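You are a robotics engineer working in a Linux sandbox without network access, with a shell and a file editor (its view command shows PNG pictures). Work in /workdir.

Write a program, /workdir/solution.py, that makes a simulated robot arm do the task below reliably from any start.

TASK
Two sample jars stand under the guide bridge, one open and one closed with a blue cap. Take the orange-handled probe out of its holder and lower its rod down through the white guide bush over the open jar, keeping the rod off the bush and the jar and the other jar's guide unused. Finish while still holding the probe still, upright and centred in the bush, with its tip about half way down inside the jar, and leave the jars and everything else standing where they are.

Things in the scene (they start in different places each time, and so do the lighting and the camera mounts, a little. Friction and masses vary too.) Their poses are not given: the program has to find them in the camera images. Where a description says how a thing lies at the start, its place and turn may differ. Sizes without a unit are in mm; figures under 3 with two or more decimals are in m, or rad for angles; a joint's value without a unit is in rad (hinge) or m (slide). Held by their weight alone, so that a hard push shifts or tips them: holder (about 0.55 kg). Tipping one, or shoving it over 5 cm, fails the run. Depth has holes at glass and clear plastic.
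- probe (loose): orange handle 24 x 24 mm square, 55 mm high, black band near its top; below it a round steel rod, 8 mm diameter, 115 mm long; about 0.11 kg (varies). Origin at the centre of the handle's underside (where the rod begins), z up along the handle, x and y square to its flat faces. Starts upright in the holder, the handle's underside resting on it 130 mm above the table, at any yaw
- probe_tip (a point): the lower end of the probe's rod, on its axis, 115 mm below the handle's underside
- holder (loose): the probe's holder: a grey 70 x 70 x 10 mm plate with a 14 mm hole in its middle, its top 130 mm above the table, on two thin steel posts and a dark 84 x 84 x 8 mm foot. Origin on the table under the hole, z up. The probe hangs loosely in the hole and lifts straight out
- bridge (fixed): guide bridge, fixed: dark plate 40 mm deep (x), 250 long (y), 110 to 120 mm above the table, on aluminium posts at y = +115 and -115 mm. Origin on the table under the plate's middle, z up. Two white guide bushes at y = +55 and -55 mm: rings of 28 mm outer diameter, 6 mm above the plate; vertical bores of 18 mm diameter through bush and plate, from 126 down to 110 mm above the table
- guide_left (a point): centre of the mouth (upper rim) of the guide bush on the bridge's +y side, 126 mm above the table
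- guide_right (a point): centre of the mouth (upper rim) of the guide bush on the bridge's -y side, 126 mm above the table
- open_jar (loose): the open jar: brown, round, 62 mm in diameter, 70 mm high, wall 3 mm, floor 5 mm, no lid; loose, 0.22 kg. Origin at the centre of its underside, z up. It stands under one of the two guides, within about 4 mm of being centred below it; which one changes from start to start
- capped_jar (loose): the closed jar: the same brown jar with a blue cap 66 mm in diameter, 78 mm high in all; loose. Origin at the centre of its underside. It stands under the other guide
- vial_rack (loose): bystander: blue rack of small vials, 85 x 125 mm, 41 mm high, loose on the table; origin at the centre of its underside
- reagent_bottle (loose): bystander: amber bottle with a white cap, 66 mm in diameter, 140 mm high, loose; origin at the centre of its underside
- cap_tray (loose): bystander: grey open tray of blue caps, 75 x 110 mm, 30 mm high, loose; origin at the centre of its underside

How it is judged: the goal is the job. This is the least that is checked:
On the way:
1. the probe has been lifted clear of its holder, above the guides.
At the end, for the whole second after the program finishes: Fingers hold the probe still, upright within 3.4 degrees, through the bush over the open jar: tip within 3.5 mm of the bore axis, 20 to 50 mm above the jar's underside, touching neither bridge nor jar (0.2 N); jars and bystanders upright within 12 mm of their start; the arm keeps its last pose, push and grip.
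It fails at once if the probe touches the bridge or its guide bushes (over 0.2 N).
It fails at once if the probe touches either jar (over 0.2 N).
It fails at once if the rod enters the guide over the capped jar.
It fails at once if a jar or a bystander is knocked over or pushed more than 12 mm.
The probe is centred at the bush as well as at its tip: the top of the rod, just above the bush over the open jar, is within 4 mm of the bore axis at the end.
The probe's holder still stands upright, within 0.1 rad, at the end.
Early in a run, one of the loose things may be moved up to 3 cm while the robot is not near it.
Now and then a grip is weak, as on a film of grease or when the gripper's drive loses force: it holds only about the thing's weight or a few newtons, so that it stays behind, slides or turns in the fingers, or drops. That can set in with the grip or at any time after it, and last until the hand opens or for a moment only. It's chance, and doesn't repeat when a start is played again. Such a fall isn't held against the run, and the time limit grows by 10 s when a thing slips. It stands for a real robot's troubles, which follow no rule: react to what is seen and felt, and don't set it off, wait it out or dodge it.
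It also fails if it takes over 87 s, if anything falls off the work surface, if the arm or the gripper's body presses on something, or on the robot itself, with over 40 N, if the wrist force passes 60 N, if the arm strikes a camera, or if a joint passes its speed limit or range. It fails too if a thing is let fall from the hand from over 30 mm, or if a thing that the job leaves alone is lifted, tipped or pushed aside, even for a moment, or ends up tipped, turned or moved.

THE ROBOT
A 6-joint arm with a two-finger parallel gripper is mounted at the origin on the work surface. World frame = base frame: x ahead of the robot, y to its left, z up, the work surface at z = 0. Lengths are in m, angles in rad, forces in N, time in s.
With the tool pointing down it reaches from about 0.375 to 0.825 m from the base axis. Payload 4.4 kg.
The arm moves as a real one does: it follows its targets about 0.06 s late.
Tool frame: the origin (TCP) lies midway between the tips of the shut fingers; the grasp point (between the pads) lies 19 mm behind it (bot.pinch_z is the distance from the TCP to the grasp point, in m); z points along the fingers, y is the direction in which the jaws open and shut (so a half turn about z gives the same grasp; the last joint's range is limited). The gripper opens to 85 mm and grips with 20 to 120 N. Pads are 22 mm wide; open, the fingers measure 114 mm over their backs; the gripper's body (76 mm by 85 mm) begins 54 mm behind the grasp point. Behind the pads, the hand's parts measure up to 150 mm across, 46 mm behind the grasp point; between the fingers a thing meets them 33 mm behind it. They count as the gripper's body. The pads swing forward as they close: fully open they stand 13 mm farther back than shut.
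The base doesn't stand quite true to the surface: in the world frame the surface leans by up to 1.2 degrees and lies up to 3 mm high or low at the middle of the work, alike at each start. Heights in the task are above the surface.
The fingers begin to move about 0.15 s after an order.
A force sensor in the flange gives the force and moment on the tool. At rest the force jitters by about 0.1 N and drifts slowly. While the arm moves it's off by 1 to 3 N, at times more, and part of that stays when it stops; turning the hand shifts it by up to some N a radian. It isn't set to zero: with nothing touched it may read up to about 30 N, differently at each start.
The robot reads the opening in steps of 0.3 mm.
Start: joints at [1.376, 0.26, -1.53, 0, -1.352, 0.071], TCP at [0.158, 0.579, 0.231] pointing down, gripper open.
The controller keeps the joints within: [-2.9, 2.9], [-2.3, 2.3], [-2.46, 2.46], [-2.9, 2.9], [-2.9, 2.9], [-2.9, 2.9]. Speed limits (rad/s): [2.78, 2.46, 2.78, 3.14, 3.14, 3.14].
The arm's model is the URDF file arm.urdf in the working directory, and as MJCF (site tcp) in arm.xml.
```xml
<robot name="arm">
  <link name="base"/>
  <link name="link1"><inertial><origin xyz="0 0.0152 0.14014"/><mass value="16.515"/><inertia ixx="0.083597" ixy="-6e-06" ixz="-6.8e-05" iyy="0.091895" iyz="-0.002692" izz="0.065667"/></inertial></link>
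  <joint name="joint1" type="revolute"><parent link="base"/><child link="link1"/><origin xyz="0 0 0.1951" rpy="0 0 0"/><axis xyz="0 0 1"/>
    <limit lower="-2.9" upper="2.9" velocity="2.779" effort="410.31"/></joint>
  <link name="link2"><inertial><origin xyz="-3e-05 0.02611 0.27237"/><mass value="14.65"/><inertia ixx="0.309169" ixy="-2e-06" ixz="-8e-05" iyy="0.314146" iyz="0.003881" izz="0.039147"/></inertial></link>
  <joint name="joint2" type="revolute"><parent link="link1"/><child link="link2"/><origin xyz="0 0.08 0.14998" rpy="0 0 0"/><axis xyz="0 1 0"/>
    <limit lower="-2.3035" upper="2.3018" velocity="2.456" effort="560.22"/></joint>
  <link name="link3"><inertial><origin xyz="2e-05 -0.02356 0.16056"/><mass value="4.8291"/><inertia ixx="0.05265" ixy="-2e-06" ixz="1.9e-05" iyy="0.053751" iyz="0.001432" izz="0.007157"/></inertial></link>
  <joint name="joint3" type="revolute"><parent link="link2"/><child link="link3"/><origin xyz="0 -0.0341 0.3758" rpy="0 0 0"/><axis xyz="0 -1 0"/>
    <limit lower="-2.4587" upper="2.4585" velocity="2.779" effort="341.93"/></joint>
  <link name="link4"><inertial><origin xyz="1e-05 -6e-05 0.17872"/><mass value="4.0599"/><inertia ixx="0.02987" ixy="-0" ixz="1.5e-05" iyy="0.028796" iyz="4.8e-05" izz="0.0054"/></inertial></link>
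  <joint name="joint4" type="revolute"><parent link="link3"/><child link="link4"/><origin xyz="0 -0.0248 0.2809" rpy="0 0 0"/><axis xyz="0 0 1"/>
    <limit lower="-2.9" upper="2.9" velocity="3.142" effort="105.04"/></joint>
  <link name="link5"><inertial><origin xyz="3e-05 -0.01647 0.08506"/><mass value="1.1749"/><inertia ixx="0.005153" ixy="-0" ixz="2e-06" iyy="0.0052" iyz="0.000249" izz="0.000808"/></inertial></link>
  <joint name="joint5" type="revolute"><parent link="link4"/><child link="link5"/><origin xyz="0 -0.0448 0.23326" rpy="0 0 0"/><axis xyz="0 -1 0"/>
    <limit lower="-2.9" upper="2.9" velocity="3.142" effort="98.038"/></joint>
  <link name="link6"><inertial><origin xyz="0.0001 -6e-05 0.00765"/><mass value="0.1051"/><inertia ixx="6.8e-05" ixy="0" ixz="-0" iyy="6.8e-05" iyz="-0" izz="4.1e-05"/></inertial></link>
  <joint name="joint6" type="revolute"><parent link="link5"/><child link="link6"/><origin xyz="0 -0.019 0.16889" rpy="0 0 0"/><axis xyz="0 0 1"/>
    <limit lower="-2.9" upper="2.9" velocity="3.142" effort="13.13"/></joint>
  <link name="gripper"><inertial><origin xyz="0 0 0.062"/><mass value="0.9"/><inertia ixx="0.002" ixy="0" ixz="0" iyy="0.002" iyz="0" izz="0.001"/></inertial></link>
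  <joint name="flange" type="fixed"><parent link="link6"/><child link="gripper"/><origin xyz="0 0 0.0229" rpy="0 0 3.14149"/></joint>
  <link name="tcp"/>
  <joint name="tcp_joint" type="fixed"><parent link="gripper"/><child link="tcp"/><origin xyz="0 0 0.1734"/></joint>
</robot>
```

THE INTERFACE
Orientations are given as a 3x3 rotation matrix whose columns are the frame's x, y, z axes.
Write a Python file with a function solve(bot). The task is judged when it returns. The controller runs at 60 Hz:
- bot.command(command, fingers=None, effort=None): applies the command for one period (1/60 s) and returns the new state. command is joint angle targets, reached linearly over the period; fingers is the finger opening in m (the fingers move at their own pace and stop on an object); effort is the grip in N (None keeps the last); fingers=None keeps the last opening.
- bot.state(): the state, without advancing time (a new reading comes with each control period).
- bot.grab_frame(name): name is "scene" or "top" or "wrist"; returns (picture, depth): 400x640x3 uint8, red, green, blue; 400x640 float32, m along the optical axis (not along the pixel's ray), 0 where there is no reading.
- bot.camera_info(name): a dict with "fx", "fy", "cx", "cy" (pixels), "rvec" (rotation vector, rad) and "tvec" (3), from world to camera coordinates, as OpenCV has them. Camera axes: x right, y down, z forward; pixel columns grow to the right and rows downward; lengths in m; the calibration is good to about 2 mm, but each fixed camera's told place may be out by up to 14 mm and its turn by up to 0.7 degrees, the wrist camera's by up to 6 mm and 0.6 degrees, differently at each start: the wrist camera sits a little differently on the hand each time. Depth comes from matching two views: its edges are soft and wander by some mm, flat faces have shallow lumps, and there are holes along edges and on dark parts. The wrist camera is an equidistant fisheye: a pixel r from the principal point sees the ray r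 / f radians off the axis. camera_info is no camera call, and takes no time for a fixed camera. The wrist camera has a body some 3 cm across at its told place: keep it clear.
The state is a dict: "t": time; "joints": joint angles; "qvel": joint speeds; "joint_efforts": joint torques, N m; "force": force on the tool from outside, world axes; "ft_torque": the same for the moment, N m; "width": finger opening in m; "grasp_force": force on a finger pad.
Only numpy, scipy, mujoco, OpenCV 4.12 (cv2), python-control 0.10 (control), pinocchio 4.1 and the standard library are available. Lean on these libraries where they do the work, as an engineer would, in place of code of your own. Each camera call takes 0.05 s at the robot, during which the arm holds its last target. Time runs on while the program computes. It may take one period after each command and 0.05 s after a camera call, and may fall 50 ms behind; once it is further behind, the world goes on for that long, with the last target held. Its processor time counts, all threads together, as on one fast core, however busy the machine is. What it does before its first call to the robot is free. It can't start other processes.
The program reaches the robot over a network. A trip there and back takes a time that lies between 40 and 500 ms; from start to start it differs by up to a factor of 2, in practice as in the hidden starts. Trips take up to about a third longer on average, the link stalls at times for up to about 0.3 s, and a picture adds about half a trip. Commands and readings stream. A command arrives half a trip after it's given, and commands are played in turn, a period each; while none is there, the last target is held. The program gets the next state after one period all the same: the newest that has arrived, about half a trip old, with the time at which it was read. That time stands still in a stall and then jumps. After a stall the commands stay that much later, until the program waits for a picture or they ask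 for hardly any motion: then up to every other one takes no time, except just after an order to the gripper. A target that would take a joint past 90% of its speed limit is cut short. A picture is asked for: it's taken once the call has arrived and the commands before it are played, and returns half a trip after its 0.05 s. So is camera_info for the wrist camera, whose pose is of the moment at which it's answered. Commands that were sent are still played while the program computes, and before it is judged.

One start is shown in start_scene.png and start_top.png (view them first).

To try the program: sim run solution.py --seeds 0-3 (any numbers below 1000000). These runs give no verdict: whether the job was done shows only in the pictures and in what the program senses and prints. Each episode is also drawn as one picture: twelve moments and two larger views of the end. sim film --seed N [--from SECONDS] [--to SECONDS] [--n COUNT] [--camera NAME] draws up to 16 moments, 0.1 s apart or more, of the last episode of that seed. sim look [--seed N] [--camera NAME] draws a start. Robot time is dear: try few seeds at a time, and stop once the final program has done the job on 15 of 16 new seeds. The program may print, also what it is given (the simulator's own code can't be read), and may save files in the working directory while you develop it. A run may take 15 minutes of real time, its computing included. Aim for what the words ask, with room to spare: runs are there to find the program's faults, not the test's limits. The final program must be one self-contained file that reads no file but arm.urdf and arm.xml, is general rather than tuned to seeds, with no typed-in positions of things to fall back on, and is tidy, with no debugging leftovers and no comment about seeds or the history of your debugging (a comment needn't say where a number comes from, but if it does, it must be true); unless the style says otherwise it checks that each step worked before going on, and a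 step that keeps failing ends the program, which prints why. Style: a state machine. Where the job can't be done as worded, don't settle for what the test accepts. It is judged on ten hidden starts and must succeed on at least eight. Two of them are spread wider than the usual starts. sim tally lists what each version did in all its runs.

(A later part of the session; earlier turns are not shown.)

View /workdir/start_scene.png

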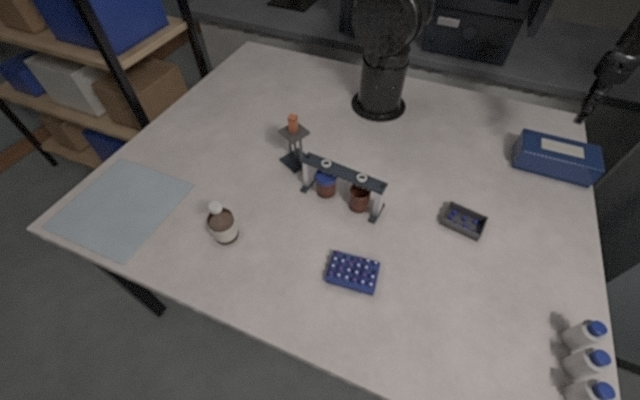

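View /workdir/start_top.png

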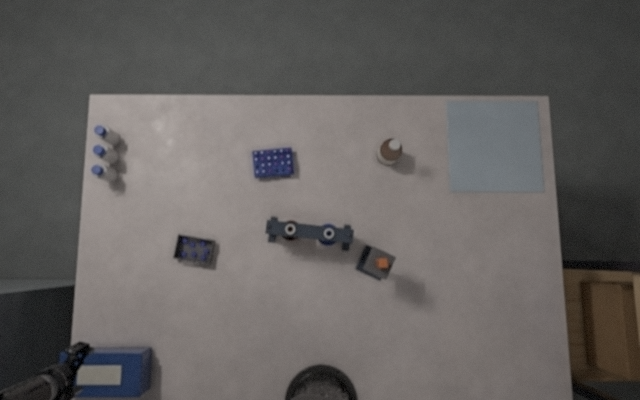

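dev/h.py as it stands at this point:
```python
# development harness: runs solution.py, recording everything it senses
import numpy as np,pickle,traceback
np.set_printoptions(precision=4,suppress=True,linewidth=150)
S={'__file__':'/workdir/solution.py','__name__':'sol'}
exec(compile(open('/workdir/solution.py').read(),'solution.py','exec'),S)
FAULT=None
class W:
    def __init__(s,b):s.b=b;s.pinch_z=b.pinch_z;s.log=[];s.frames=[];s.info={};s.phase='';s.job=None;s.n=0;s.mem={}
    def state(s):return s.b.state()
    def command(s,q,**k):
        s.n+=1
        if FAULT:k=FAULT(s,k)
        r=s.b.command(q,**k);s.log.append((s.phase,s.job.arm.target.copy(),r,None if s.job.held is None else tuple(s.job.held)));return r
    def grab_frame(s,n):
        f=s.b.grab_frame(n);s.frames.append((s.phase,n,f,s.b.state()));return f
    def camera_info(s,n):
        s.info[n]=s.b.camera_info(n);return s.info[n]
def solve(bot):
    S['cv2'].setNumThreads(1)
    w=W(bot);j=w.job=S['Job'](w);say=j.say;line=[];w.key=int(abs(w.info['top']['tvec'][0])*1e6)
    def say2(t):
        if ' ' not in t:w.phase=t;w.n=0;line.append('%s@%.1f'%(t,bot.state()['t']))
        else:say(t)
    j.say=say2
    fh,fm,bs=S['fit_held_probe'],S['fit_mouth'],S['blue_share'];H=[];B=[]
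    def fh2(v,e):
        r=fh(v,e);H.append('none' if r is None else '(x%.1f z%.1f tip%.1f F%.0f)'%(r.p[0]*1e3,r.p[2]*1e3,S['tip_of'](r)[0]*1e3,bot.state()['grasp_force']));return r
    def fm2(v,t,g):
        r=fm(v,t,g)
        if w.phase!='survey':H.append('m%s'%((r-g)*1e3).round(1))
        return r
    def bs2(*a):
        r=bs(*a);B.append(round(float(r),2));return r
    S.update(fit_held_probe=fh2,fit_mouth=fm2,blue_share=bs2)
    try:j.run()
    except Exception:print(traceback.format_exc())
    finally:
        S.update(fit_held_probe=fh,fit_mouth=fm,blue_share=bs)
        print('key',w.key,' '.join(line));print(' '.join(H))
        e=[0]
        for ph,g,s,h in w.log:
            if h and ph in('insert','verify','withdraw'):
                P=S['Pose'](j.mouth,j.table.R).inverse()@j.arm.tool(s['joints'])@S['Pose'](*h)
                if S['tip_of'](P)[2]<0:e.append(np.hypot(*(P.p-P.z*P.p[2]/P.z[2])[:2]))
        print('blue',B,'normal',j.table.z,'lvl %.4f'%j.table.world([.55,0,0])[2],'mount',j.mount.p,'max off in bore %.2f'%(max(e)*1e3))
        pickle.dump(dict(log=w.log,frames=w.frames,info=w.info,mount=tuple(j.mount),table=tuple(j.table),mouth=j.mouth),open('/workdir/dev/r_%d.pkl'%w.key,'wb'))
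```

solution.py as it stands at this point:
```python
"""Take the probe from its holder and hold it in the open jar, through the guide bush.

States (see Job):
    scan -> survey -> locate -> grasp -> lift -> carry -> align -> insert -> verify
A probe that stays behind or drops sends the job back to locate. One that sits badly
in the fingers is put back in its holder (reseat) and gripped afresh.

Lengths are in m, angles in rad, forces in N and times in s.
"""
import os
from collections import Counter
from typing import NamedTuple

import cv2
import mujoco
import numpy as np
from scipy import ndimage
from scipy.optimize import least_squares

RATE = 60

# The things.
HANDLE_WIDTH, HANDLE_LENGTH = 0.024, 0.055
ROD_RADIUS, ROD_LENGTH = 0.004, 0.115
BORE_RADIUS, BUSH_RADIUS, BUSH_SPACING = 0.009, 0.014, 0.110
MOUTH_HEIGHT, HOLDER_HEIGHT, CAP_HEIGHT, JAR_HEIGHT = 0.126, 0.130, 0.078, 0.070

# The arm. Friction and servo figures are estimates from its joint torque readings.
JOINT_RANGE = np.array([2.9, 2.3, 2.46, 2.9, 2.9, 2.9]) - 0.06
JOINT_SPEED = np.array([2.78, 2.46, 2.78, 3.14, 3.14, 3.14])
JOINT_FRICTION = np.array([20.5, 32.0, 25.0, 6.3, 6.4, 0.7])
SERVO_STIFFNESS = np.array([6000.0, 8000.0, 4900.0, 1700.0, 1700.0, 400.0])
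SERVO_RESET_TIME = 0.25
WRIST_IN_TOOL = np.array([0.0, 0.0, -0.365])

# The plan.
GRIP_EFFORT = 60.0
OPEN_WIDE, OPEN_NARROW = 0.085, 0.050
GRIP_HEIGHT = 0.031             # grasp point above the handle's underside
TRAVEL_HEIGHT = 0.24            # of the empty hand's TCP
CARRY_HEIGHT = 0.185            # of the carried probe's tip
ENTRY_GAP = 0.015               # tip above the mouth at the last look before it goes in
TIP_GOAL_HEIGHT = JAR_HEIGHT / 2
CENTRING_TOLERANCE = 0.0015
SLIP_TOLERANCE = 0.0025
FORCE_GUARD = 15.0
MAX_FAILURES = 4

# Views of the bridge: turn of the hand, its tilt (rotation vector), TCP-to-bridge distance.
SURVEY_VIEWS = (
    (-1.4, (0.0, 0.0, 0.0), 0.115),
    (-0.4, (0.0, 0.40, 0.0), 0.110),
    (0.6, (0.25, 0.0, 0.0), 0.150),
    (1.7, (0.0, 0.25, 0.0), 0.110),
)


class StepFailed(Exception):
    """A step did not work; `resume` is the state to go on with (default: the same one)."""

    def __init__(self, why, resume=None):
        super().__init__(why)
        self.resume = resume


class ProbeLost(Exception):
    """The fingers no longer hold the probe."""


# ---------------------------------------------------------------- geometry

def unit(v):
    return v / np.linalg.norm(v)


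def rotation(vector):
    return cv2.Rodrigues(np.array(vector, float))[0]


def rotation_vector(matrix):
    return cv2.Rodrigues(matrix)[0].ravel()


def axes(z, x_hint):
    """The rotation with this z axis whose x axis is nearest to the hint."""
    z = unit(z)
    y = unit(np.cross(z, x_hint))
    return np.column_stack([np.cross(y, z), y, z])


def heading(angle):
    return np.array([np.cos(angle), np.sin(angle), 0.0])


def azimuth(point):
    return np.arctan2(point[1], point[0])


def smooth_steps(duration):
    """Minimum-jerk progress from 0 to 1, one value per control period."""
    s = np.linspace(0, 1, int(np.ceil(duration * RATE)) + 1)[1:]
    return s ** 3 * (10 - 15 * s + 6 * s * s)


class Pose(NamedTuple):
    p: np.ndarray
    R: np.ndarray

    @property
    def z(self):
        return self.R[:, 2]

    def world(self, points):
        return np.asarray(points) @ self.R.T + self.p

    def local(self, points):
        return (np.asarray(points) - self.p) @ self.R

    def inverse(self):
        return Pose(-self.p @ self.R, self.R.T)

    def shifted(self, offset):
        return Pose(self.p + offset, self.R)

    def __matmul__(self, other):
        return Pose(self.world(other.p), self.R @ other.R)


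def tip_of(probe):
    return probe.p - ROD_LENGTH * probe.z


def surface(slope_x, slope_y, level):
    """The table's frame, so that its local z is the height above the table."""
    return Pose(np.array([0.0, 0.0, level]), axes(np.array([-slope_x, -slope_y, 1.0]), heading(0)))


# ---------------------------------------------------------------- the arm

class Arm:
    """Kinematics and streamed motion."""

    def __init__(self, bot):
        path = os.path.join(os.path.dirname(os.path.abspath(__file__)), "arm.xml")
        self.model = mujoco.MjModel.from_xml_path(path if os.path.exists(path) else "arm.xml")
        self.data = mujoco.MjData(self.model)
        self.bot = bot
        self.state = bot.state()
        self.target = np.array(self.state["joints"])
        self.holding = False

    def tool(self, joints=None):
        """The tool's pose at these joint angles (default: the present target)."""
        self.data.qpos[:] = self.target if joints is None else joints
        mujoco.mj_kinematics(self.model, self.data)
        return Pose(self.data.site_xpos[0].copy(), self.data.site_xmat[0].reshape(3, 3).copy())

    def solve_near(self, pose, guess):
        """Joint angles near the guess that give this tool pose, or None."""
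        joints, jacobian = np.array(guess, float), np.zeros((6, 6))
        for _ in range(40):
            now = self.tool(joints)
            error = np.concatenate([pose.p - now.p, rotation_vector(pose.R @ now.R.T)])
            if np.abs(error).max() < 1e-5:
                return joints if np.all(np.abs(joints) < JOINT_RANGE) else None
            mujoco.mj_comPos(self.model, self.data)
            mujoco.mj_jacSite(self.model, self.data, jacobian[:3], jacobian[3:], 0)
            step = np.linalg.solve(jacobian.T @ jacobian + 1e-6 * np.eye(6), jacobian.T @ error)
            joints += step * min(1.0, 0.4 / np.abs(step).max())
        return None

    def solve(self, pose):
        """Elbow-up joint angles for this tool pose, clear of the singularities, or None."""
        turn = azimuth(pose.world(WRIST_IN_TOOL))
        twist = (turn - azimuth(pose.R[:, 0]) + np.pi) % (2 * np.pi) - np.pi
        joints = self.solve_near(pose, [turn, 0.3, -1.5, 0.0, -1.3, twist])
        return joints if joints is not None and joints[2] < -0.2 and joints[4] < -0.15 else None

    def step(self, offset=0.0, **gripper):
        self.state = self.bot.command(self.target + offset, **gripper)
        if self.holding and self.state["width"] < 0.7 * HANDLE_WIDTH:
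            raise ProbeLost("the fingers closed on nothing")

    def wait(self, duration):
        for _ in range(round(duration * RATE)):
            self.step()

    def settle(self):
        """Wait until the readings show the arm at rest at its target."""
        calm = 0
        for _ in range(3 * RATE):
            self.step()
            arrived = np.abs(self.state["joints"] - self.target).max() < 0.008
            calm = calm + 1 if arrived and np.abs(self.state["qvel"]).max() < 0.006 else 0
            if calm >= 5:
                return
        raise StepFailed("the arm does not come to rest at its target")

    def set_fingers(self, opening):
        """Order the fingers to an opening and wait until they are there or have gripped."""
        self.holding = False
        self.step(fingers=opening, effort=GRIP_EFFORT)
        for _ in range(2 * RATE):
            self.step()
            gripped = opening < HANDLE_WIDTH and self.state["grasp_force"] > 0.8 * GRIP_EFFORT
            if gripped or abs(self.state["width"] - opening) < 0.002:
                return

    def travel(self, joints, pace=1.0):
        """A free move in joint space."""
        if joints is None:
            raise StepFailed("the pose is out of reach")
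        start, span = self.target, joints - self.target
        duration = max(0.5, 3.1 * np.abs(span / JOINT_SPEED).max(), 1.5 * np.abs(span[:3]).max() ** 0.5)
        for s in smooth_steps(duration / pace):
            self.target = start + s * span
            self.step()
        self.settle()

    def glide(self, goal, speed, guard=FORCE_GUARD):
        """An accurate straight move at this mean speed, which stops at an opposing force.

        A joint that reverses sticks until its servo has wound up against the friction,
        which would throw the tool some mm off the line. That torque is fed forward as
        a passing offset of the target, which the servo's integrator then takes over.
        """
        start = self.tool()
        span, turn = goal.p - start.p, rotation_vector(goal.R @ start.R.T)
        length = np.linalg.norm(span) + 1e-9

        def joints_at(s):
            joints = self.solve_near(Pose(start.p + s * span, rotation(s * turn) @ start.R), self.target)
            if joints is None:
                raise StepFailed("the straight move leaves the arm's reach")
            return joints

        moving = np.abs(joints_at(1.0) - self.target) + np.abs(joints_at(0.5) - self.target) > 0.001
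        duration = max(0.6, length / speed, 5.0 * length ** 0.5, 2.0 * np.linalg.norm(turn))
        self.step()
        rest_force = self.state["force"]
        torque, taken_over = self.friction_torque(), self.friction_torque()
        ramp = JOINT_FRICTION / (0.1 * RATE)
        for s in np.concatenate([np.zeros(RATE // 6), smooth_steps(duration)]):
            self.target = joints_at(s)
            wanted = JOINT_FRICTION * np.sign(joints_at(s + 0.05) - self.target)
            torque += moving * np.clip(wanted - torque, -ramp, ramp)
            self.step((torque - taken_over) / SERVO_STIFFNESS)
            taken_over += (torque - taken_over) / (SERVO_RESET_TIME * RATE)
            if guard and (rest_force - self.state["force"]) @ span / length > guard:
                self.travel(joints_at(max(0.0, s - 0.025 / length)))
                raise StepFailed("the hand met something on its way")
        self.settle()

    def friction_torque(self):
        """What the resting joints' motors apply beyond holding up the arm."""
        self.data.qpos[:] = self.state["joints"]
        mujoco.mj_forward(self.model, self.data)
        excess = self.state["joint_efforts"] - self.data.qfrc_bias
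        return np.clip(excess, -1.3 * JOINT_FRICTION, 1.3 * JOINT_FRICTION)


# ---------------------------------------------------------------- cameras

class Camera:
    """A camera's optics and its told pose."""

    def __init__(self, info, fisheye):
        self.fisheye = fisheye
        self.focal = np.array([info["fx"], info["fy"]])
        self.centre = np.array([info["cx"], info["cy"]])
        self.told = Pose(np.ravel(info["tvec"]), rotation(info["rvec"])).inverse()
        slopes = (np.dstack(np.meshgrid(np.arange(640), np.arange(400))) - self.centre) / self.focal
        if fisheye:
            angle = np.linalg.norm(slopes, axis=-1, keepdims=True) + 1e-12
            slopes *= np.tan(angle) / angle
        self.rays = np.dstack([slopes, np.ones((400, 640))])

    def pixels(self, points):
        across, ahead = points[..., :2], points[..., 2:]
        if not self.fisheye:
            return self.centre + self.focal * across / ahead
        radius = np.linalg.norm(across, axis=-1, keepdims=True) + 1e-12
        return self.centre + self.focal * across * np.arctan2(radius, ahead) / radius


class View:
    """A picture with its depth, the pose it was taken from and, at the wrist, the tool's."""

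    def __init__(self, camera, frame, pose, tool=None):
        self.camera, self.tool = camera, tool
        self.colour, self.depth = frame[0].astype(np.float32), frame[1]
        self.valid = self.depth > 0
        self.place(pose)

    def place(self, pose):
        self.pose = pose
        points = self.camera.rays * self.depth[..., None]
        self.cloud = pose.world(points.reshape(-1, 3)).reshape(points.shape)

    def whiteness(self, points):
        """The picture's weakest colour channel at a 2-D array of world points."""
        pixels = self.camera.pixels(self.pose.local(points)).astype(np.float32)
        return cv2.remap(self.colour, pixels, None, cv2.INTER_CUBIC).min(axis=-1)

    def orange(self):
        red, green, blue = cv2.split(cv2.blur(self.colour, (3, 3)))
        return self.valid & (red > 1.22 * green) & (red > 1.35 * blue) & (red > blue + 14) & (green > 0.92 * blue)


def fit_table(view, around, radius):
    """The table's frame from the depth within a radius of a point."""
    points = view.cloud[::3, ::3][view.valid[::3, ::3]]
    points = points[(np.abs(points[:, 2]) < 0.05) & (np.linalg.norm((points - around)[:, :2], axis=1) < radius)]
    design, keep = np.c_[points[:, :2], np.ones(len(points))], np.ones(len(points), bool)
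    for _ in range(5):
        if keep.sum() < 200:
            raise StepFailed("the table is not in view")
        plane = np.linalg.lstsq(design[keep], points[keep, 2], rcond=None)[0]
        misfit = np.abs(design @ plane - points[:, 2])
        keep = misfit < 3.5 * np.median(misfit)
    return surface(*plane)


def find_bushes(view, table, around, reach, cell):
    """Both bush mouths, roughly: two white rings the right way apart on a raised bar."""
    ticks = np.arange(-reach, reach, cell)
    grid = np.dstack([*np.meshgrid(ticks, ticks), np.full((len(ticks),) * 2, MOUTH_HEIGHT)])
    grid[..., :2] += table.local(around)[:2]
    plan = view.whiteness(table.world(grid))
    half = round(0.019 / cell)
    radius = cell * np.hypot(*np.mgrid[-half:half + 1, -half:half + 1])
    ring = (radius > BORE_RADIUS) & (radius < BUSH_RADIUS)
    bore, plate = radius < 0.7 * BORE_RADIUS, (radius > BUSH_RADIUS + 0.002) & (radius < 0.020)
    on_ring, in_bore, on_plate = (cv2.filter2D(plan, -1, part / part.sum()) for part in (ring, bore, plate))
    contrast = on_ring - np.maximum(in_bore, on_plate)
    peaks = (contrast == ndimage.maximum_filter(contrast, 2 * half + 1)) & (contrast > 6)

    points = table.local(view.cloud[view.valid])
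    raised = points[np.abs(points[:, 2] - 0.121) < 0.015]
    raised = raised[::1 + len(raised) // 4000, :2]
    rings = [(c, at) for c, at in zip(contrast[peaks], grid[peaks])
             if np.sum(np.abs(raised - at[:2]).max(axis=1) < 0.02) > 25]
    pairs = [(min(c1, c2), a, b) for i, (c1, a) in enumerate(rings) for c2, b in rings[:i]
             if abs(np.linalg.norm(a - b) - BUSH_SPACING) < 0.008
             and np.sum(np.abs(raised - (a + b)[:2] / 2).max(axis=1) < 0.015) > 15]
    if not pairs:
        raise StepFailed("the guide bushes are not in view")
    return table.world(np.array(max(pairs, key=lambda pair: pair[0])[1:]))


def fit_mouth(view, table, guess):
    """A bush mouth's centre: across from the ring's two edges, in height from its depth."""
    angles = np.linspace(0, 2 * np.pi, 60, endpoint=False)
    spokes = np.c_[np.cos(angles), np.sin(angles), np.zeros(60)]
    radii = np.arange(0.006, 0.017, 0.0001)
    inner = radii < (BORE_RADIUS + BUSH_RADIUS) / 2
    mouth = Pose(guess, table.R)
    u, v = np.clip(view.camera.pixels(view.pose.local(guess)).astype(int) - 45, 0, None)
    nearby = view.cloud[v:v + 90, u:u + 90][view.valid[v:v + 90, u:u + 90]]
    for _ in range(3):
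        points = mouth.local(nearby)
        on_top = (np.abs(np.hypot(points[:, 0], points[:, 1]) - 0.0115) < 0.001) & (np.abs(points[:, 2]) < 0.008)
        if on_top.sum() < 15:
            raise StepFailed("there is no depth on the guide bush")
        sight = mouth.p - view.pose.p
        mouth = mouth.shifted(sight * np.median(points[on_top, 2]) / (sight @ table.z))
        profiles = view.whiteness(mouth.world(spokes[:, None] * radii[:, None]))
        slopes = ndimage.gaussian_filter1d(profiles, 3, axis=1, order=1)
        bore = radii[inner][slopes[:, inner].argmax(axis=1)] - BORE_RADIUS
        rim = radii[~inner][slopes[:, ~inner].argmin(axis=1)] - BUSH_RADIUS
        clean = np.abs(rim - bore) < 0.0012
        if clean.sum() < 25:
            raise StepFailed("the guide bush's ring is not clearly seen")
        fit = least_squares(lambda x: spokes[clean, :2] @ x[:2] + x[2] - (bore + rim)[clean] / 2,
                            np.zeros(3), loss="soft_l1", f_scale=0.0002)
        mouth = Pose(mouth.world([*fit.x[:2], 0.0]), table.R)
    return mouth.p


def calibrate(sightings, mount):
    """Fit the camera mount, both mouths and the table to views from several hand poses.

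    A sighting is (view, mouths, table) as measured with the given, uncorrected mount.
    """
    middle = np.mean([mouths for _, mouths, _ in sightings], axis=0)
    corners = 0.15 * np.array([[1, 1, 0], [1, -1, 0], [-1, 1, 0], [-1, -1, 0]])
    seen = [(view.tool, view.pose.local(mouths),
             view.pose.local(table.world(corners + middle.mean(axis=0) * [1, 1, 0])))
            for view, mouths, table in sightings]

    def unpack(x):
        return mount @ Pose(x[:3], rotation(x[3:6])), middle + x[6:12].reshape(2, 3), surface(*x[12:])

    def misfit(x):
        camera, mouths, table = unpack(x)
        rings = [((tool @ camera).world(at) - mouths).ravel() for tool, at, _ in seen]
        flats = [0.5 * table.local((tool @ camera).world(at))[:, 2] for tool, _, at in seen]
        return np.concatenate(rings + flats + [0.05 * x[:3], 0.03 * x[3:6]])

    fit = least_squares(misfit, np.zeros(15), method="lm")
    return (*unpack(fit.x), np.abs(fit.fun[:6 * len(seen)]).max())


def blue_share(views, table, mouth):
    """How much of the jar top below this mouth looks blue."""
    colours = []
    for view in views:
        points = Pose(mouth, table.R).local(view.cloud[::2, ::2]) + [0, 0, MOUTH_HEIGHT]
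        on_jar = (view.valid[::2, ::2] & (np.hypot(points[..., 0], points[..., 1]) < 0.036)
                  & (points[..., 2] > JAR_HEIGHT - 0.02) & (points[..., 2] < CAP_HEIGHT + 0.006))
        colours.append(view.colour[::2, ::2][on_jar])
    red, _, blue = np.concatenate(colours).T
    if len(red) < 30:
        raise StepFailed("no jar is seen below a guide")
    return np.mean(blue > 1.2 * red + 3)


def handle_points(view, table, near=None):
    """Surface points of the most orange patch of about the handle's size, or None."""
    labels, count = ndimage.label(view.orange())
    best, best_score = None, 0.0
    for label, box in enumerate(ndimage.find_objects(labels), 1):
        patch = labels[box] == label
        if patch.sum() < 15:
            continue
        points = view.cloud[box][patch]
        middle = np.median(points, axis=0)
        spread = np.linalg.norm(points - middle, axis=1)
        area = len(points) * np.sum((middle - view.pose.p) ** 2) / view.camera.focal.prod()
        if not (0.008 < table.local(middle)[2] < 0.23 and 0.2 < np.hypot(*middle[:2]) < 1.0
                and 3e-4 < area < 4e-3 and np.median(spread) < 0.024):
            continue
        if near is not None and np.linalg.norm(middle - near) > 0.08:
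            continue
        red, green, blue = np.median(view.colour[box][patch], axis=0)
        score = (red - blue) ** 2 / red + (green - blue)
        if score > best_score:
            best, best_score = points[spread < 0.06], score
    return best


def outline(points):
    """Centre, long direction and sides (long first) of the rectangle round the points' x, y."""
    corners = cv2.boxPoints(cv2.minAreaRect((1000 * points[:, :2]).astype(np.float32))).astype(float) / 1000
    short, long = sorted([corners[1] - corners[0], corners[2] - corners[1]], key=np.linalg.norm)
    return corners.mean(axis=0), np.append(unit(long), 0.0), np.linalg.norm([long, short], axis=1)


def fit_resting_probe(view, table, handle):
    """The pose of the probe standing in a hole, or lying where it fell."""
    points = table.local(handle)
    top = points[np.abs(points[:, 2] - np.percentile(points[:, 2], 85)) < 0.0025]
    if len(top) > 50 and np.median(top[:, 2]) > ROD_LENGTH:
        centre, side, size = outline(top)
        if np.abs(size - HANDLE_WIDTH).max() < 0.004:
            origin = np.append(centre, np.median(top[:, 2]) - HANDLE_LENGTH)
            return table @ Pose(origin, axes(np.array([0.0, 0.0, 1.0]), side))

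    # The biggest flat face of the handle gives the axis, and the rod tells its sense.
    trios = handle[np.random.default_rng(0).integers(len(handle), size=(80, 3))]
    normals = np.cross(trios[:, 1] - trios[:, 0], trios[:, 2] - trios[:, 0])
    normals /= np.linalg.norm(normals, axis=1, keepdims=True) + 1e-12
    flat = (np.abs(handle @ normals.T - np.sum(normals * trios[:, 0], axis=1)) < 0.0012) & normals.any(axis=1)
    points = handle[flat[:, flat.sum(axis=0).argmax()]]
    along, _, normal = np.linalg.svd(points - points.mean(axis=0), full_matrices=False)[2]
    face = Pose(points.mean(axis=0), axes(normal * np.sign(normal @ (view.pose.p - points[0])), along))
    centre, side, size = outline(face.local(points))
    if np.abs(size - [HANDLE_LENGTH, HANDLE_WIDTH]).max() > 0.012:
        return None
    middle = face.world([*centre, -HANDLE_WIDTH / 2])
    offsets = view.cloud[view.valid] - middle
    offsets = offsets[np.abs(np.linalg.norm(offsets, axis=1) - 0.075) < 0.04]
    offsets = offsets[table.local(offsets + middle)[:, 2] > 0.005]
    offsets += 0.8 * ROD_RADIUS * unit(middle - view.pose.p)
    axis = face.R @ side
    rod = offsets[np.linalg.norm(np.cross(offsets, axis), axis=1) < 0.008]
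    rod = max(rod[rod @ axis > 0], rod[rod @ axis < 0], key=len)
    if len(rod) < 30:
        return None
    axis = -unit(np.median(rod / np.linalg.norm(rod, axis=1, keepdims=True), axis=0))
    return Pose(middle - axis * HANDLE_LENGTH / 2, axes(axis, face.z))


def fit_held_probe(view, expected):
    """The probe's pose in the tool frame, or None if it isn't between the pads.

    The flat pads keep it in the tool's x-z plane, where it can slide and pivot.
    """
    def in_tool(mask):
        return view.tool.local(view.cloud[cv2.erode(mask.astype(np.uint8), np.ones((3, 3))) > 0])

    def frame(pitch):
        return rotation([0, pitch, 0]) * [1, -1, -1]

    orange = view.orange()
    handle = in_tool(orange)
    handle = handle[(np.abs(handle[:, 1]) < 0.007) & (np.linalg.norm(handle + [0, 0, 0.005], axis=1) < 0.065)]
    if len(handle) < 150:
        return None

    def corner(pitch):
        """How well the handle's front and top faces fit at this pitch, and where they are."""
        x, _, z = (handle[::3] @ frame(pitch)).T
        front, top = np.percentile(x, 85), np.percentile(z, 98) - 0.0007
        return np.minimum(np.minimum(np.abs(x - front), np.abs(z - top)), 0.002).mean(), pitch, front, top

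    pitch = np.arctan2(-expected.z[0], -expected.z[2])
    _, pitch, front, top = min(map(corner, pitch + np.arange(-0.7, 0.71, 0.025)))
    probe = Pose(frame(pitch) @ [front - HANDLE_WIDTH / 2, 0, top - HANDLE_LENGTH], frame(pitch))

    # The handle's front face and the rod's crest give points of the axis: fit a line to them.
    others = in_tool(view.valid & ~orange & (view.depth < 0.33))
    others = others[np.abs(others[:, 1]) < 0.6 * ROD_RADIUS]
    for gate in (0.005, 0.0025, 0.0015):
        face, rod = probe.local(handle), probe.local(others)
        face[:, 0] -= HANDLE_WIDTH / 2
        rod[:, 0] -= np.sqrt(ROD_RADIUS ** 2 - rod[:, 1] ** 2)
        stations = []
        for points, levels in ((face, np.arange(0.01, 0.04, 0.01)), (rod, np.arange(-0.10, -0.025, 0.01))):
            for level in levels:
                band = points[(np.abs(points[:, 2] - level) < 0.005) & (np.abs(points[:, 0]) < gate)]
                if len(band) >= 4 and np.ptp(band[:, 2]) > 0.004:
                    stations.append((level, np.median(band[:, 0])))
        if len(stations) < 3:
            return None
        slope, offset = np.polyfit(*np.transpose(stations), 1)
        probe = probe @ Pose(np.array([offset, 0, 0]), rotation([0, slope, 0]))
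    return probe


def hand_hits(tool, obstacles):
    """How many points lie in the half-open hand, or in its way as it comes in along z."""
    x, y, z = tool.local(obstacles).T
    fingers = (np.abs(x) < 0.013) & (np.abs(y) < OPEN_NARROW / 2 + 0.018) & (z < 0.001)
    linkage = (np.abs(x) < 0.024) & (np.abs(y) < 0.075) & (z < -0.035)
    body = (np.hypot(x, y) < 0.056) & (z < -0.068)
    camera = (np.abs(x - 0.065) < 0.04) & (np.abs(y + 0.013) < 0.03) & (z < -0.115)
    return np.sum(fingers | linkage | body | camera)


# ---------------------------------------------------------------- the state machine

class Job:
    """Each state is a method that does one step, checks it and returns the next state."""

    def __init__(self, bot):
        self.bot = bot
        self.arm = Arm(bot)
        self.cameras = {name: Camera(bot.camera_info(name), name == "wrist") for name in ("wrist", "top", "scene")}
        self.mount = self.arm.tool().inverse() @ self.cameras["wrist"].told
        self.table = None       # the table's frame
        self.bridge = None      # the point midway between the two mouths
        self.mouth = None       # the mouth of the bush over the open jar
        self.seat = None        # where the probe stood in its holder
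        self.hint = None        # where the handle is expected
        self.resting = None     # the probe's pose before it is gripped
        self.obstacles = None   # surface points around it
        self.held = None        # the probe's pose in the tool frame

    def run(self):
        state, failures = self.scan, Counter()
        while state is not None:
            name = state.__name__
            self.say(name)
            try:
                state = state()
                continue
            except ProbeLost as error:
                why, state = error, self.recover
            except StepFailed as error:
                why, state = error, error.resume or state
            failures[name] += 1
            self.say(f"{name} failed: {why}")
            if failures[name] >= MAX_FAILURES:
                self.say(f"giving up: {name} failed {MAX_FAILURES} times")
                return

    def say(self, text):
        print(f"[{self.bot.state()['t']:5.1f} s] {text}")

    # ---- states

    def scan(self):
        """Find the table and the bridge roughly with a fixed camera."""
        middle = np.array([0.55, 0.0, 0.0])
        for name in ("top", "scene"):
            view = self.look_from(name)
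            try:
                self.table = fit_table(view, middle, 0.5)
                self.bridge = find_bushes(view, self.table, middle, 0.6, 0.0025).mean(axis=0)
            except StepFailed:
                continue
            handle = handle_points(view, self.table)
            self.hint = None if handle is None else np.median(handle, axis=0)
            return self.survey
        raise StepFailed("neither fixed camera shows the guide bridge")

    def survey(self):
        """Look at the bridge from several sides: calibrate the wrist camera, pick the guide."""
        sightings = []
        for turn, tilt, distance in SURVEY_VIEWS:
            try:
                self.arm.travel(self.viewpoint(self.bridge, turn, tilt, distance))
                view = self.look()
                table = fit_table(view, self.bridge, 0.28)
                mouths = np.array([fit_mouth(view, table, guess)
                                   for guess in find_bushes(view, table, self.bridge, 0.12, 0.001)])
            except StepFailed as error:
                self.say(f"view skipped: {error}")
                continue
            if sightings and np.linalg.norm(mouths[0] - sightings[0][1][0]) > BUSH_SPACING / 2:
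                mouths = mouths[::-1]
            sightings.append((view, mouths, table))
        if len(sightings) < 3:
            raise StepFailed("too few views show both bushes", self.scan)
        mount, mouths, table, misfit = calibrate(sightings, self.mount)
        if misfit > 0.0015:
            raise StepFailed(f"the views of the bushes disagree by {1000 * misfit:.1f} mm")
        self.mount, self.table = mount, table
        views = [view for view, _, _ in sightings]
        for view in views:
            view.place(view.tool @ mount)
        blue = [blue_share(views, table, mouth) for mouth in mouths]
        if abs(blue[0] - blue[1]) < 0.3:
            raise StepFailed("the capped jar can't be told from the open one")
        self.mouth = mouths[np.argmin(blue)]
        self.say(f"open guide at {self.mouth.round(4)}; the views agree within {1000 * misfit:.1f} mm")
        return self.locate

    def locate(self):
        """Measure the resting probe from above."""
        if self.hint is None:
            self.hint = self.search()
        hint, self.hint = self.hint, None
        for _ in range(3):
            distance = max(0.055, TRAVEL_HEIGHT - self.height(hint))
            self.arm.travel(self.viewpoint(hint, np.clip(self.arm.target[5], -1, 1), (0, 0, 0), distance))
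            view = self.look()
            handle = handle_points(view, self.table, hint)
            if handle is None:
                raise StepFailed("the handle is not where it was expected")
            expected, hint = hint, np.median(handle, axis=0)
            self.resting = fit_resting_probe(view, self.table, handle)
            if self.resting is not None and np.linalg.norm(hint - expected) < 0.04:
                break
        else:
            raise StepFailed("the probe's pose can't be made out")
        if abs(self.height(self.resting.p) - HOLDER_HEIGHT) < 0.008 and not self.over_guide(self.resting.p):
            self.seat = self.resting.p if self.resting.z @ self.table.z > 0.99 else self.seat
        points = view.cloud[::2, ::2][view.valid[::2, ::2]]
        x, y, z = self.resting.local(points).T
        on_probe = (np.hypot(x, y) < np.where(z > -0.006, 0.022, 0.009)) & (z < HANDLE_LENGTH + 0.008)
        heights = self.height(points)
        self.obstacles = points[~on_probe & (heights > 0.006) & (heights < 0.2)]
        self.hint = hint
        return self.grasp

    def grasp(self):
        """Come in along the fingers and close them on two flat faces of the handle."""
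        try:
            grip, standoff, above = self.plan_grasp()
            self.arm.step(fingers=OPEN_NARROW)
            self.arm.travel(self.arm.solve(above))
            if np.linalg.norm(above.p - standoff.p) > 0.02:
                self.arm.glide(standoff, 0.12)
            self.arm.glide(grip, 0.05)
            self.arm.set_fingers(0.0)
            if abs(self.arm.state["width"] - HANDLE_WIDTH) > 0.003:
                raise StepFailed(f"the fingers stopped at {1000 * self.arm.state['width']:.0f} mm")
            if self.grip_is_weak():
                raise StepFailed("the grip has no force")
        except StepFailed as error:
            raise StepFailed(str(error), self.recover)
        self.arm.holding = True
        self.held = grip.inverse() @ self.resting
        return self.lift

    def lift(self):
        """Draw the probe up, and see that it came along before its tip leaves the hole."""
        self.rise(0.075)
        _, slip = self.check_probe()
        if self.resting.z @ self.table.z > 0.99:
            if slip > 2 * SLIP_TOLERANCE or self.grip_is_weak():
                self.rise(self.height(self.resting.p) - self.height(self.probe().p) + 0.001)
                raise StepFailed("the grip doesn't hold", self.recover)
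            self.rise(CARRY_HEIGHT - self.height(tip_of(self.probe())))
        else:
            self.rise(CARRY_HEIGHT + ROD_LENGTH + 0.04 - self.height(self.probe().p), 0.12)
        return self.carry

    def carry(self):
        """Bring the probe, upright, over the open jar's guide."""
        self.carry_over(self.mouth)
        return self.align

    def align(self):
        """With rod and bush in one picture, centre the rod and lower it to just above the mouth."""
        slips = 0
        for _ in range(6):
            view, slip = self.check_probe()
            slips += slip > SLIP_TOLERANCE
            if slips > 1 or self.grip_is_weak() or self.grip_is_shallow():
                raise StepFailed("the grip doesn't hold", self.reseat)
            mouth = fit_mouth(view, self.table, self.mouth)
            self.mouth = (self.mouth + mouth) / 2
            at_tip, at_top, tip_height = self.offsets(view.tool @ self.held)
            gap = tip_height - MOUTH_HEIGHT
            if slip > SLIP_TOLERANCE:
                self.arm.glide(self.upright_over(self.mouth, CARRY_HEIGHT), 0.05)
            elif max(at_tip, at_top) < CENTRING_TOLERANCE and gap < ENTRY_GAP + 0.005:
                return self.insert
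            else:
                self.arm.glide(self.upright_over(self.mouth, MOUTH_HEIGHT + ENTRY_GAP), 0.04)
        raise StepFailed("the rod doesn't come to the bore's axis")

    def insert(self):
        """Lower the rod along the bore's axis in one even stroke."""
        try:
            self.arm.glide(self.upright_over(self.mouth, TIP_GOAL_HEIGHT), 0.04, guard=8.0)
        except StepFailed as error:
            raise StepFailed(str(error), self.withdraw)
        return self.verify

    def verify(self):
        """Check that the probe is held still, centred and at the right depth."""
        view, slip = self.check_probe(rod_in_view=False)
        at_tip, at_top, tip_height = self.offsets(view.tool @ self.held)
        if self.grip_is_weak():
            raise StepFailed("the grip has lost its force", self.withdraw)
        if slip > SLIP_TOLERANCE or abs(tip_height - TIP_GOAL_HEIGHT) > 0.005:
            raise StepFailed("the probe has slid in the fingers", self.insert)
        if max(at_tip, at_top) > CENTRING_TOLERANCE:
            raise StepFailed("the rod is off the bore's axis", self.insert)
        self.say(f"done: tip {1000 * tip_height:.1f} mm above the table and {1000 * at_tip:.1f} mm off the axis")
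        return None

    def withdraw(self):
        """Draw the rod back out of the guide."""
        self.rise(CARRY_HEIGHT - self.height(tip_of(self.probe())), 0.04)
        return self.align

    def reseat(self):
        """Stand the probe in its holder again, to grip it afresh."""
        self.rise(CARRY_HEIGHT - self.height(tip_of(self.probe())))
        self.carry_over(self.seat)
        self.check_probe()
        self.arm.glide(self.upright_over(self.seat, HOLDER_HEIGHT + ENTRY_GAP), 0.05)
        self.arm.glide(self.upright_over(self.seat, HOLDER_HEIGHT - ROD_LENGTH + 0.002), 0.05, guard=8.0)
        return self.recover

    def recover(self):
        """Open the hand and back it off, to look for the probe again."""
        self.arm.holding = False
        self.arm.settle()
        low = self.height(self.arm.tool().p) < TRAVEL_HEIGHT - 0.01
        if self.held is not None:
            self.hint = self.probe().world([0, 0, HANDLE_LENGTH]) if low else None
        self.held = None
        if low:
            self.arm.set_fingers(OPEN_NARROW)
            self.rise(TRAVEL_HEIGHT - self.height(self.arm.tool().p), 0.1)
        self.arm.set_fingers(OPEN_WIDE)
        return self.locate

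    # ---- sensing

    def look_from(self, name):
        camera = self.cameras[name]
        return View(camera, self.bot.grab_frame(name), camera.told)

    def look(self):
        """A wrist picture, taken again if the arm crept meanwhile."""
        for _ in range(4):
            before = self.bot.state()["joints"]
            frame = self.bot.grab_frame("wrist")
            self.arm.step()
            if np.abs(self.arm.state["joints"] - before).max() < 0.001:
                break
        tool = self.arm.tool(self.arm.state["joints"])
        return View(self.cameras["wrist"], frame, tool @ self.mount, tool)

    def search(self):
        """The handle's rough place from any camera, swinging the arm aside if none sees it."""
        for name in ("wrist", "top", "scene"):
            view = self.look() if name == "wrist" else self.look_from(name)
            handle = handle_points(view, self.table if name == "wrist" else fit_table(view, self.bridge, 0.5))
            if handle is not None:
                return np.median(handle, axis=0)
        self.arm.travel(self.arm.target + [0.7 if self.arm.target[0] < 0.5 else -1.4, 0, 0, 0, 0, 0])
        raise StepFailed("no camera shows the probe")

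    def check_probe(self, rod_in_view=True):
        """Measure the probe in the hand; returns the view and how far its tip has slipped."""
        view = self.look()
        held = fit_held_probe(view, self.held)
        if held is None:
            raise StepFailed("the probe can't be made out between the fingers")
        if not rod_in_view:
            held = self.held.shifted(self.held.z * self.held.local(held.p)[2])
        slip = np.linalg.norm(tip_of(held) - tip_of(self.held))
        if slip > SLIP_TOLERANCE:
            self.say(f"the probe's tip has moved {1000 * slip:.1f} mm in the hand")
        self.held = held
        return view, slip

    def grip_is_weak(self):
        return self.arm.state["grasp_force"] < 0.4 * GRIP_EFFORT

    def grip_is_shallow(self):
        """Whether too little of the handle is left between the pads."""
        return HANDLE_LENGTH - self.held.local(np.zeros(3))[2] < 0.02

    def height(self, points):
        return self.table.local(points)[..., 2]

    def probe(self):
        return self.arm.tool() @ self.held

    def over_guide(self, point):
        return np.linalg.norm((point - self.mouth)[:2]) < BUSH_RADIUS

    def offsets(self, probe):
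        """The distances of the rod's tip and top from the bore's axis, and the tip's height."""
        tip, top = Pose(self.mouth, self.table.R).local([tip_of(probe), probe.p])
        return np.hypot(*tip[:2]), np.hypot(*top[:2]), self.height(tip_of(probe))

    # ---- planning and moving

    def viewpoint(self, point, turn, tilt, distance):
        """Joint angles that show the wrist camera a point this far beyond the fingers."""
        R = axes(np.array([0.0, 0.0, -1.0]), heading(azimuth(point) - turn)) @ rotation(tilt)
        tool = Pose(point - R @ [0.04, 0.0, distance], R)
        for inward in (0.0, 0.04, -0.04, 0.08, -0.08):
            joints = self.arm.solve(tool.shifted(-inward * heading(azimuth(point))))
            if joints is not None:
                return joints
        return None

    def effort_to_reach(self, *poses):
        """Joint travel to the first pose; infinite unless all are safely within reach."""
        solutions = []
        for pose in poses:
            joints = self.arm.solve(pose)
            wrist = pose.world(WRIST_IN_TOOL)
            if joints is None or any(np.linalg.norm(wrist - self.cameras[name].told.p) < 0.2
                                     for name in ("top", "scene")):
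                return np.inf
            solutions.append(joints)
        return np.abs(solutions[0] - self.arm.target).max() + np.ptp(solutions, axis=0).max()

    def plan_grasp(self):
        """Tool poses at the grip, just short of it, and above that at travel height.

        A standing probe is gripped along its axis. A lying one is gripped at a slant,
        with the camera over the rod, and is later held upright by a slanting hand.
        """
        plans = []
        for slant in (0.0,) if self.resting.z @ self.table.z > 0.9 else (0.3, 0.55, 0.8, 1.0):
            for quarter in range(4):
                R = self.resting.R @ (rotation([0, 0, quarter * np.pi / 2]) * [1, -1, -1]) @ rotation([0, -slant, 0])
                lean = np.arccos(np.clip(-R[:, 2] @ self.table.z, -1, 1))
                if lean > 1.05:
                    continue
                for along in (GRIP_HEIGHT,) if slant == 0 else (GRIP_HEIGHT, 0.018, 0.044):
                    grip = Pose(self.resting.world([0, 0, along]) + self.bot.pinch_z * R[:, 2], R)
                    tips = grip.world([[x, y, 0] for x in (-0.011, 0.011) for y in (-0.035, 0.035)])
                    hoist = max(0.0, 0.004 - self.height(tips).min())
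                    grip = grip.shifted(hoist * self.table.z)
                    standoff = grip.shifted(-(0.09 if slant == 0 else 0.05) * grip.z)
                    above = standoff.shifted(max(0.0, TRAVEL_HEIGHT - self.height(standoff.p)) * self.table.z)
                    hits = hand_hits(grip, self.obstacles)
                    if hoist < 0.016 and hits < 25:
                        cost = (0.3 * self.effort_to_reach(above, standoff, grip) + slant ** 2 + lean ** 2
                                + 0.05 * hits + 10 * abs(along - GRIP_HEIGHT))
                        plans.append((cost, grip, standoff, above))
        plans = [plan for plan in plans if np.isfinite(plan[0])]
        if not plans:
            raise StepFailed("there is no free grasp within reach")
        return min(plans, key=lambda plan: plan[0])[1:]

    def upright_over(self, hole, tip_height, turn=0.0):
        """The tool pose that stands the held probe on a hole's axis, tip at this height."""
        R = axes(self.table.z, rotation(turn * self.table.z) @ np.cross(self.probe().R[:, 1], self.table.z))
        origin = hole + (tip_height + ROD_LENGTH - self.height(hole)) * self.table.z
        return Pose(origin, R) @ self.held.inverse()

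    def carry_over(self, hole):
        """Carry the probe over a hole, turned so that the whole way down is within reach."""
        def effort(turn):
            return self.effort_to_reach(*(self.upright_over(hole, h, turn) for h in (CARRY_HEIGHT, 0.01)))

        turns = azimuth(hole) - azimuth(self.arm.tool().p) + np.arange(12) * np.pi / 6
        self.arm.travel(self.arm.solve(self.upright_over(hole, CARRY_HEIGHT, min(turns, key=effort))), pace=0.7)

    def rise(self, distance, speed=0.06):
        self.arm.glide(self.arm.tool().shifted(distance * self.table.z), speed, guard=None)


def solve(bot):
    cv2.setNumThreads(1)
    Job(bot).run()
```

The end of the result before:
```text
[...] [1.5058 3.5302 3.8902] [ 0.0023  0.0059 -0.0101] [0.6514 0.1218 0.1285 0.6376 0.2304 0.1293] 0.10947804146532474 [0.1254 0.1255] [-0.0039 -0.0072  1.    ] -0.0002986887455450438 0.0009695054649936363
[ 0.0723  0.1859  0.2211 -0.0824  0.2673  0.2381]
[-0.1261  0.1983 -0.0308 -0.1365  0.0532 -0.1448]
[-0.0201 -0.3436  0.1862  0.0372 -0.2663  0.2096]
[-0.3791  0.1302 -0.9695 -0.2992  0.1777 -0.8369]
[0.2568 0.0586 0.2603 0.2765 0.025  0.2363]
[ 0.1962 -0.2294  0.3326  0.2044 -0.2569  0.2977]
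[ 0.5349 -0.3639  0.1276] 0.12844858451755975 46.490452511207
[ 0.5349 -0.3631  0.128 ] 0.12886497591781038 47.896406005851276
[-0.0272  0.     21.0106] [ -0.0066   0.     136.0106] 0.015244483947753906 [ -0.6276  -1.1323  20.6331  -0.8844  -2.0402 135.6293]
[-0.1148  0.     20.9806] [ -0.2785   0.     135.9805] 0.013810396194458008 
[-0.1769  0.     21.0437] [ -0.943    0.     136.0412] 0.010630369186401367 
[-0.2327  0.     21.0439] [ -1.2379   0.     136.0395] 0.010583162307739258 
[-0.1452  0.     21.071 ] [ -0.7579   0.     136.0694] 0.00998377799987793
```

```bash
cd /workdir; python - <<'E'
s=open('solution.py').read()
s=s.replace("def fit_held_probe(view, expected):","def fit_held_probe(view, table, expected):")
s=s.replace("""    others = others[np.abs(others[:, 1]) < 0.6 * ROD_RADIUS]
""","""    above_holes = table.local(view.tool.world(others))[:, 2] > HOLDER_HEIGHT + 0.008
    others = others[above_holes & (np.abs(others[:, 1]) < 0.6 * ROD_RADIUS)]
""")
s=s.replace("fit_held_probe(view, self.held)","fit_held_probe(view, self.table, self.held)")
s=s.replace("clean = np.abs(rim - bore) < 0.0012","clean = np.abs(rim - bore - np.clip(np.median(rim - bore), -0.001, 0.001)) < 0.001")
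s=s.replace("if misfit > 0.0015:","if misfit > 0.0025:")
open('solution.py','w').write(s)
s=open('dev/h.py').read()
s=s.replace("def fh2(v,e):","def fh2(*a):").replace("r=fh(v,e)","r=fh(*a)")
open('dev/h.py','w').write(s)
E
time sim run dev/h.py --seeds 0-3
```

```text
seed 0: ran (30.54 s, 0.25 s of it while the program computed)
  peaks (forces smoothed over 0.04 s; joint_speed as a share of its limit): {'wrist_N': 14.23, 'joint_speed': 0.6}
  printed:
    [ 10.4 s] open guide at [0.5152 0.053  0.127 ]; the views agree within 0.7 mm
    [ 29.1 s] done: tip 35.1 mm above the table and 0.1 mm off the axis
    key 25646 scan@0.1 survey@0.5 locate@10.4 grasp@12.6 lift@16.7 carry@21.5 align@23.3 insert@25.4 verify@28.7
    (x-1.0 z12.1 tip-1.0 F59) (x-0.9 z12.2 tip-1.1 F59) m[-0.4 -0.4 -0.4] (x-1.0 z12.2 tip-1.1 F59) m[-0.2 -0.2 -0. ] (x-0.8 z12.1 tip-0.0 F59)
    blue [0.92, 0.0] normal [-0.0038 -0.0074  1.    ] lvl 0.0008 mount [ 0.0788 -0.0161 -0.1397] max off in bore 3.24
seed 1: ran (31.21 s, 0.23 s of it while the program computed)
  peaks (forces smoothed over 0.04 s; joint_speed as a share of its limit): {'wrist_N': 15.08, 'joint_speed': 0.6}
  printed:
    [ 10.5 s] open guide at [0.6377 0.2302 0.1287]; the views agree within 0.6 mm
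    [ 29.8 s] done: tip 35.1 mm above the table and 0.1 mm off the axis
    key 55352 scan@0.1 survey@0.5 locate@10.5 grasp@13.2 lift@17.6 carry@21.8 align@24.3 insert@26.5 verify@29.4
    (x-0.2 z12.5 tip-0.4 F58) (x-0.2 z12.4 tip-0.7 F58) m[-0.1 -0.1  0.3] (x-0.2 z12.5 tip-0.6 F58) m[-0.2  0.1  0.2] (x-0.2 z12.5 tip-0.6 F58)
    blue [0.0, 0.9] normal [-0.0037 -0.0067  1.    ] lvl 0.0013 mount [ 0.078  -0.0096 -0.1394] max off in bore 0.30
seed 2: ran (29.06 s, 0.23 s of it while the program computed)
  peaks (forces smoothed over 0.04 s; joint_speed as a share of its limit): {'wrist_N': 16.21, 'joint_speed': 0.6}
  printed:
    [  9.2 s] open guide at [0.623  0.1284 0.1283]; the views agree within 0.6 mm
    [ 27.6 s] done: tip 35.1 mm above the table and 0.1 mm off the axis
    key 11345 scan@0.1 survey@0.4 locate@9.2 grasp@11.4 lift@15.5 carry@20.2 align@22.1 insert@24.4 verify@27.4
    (x-0.3 z12.4 tip-0.4 F58) (x-0.3 z12.4 tip-0.1 F58) m[-0.1 -0.2  0.1] (x-0.4 z12.4 tip-0.2 F58) m[-0.1 -0.   0.2] (x-0.4 z12.4 tip-0.5 F59)
    blue [0.0, 0.93] normal [-0.0035 -0.0074  1.    ] lvl 0.0015 mount [ 0.0805 -0.014  -0.142 ] max off in bore 0.81
seed 3: ran (30.62 s, 0.24 s of it while the program computed)
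  peaks (forces smoothed over 0.04 s; joint_speed as a share of its limit): {'wrist_N': 12.86, 'joint_speed': 0.6}
  printed:
    [ 10.4 s] open guide at [0.5605 0.0688 0.1273]; the views agree within 0.5 mm
    [ 29.1 s] done: tip 35.2 mm above the table and 0.1 mm off the axis
    key 24393 scan@0.1 survey@0.5 locate@10.4 grasp@12.7 lift@17.2 carry@21.4 align@23.4 insert@25.8 verify@28.8
    (x-0.6 z12.0 tip-0.6 F59) (x-0.6 z12.0 tip-0.8 F59) m[ 0.1 -0.4  0.2] (x-0.6 z12.0 tip-0.8 F59) m[-0.1 -0.1  0.2] (x-0.6 z12.0 tip-0.8 F59)
    blue [0.0, 0.91] normal [-0.0033 -0.0074  1.    ] lvl 0.0006 mount [ 0.0753 -0.0141 -0.14  ] max off in bore 0.56
seed 0 drawn, picture: /workdir/pics/film_12_0.png
seed 1 drawn, picture: /workdir/pics/film_12_1.png
seed 2 drawn, picture: /workdir/pics/film_12_2.png
seed 3 drawn, picture: /workdir/pics/film_12_3.png
4 run

real	0m33.318s
user	0m0.027s
sys	0m0.010s
```

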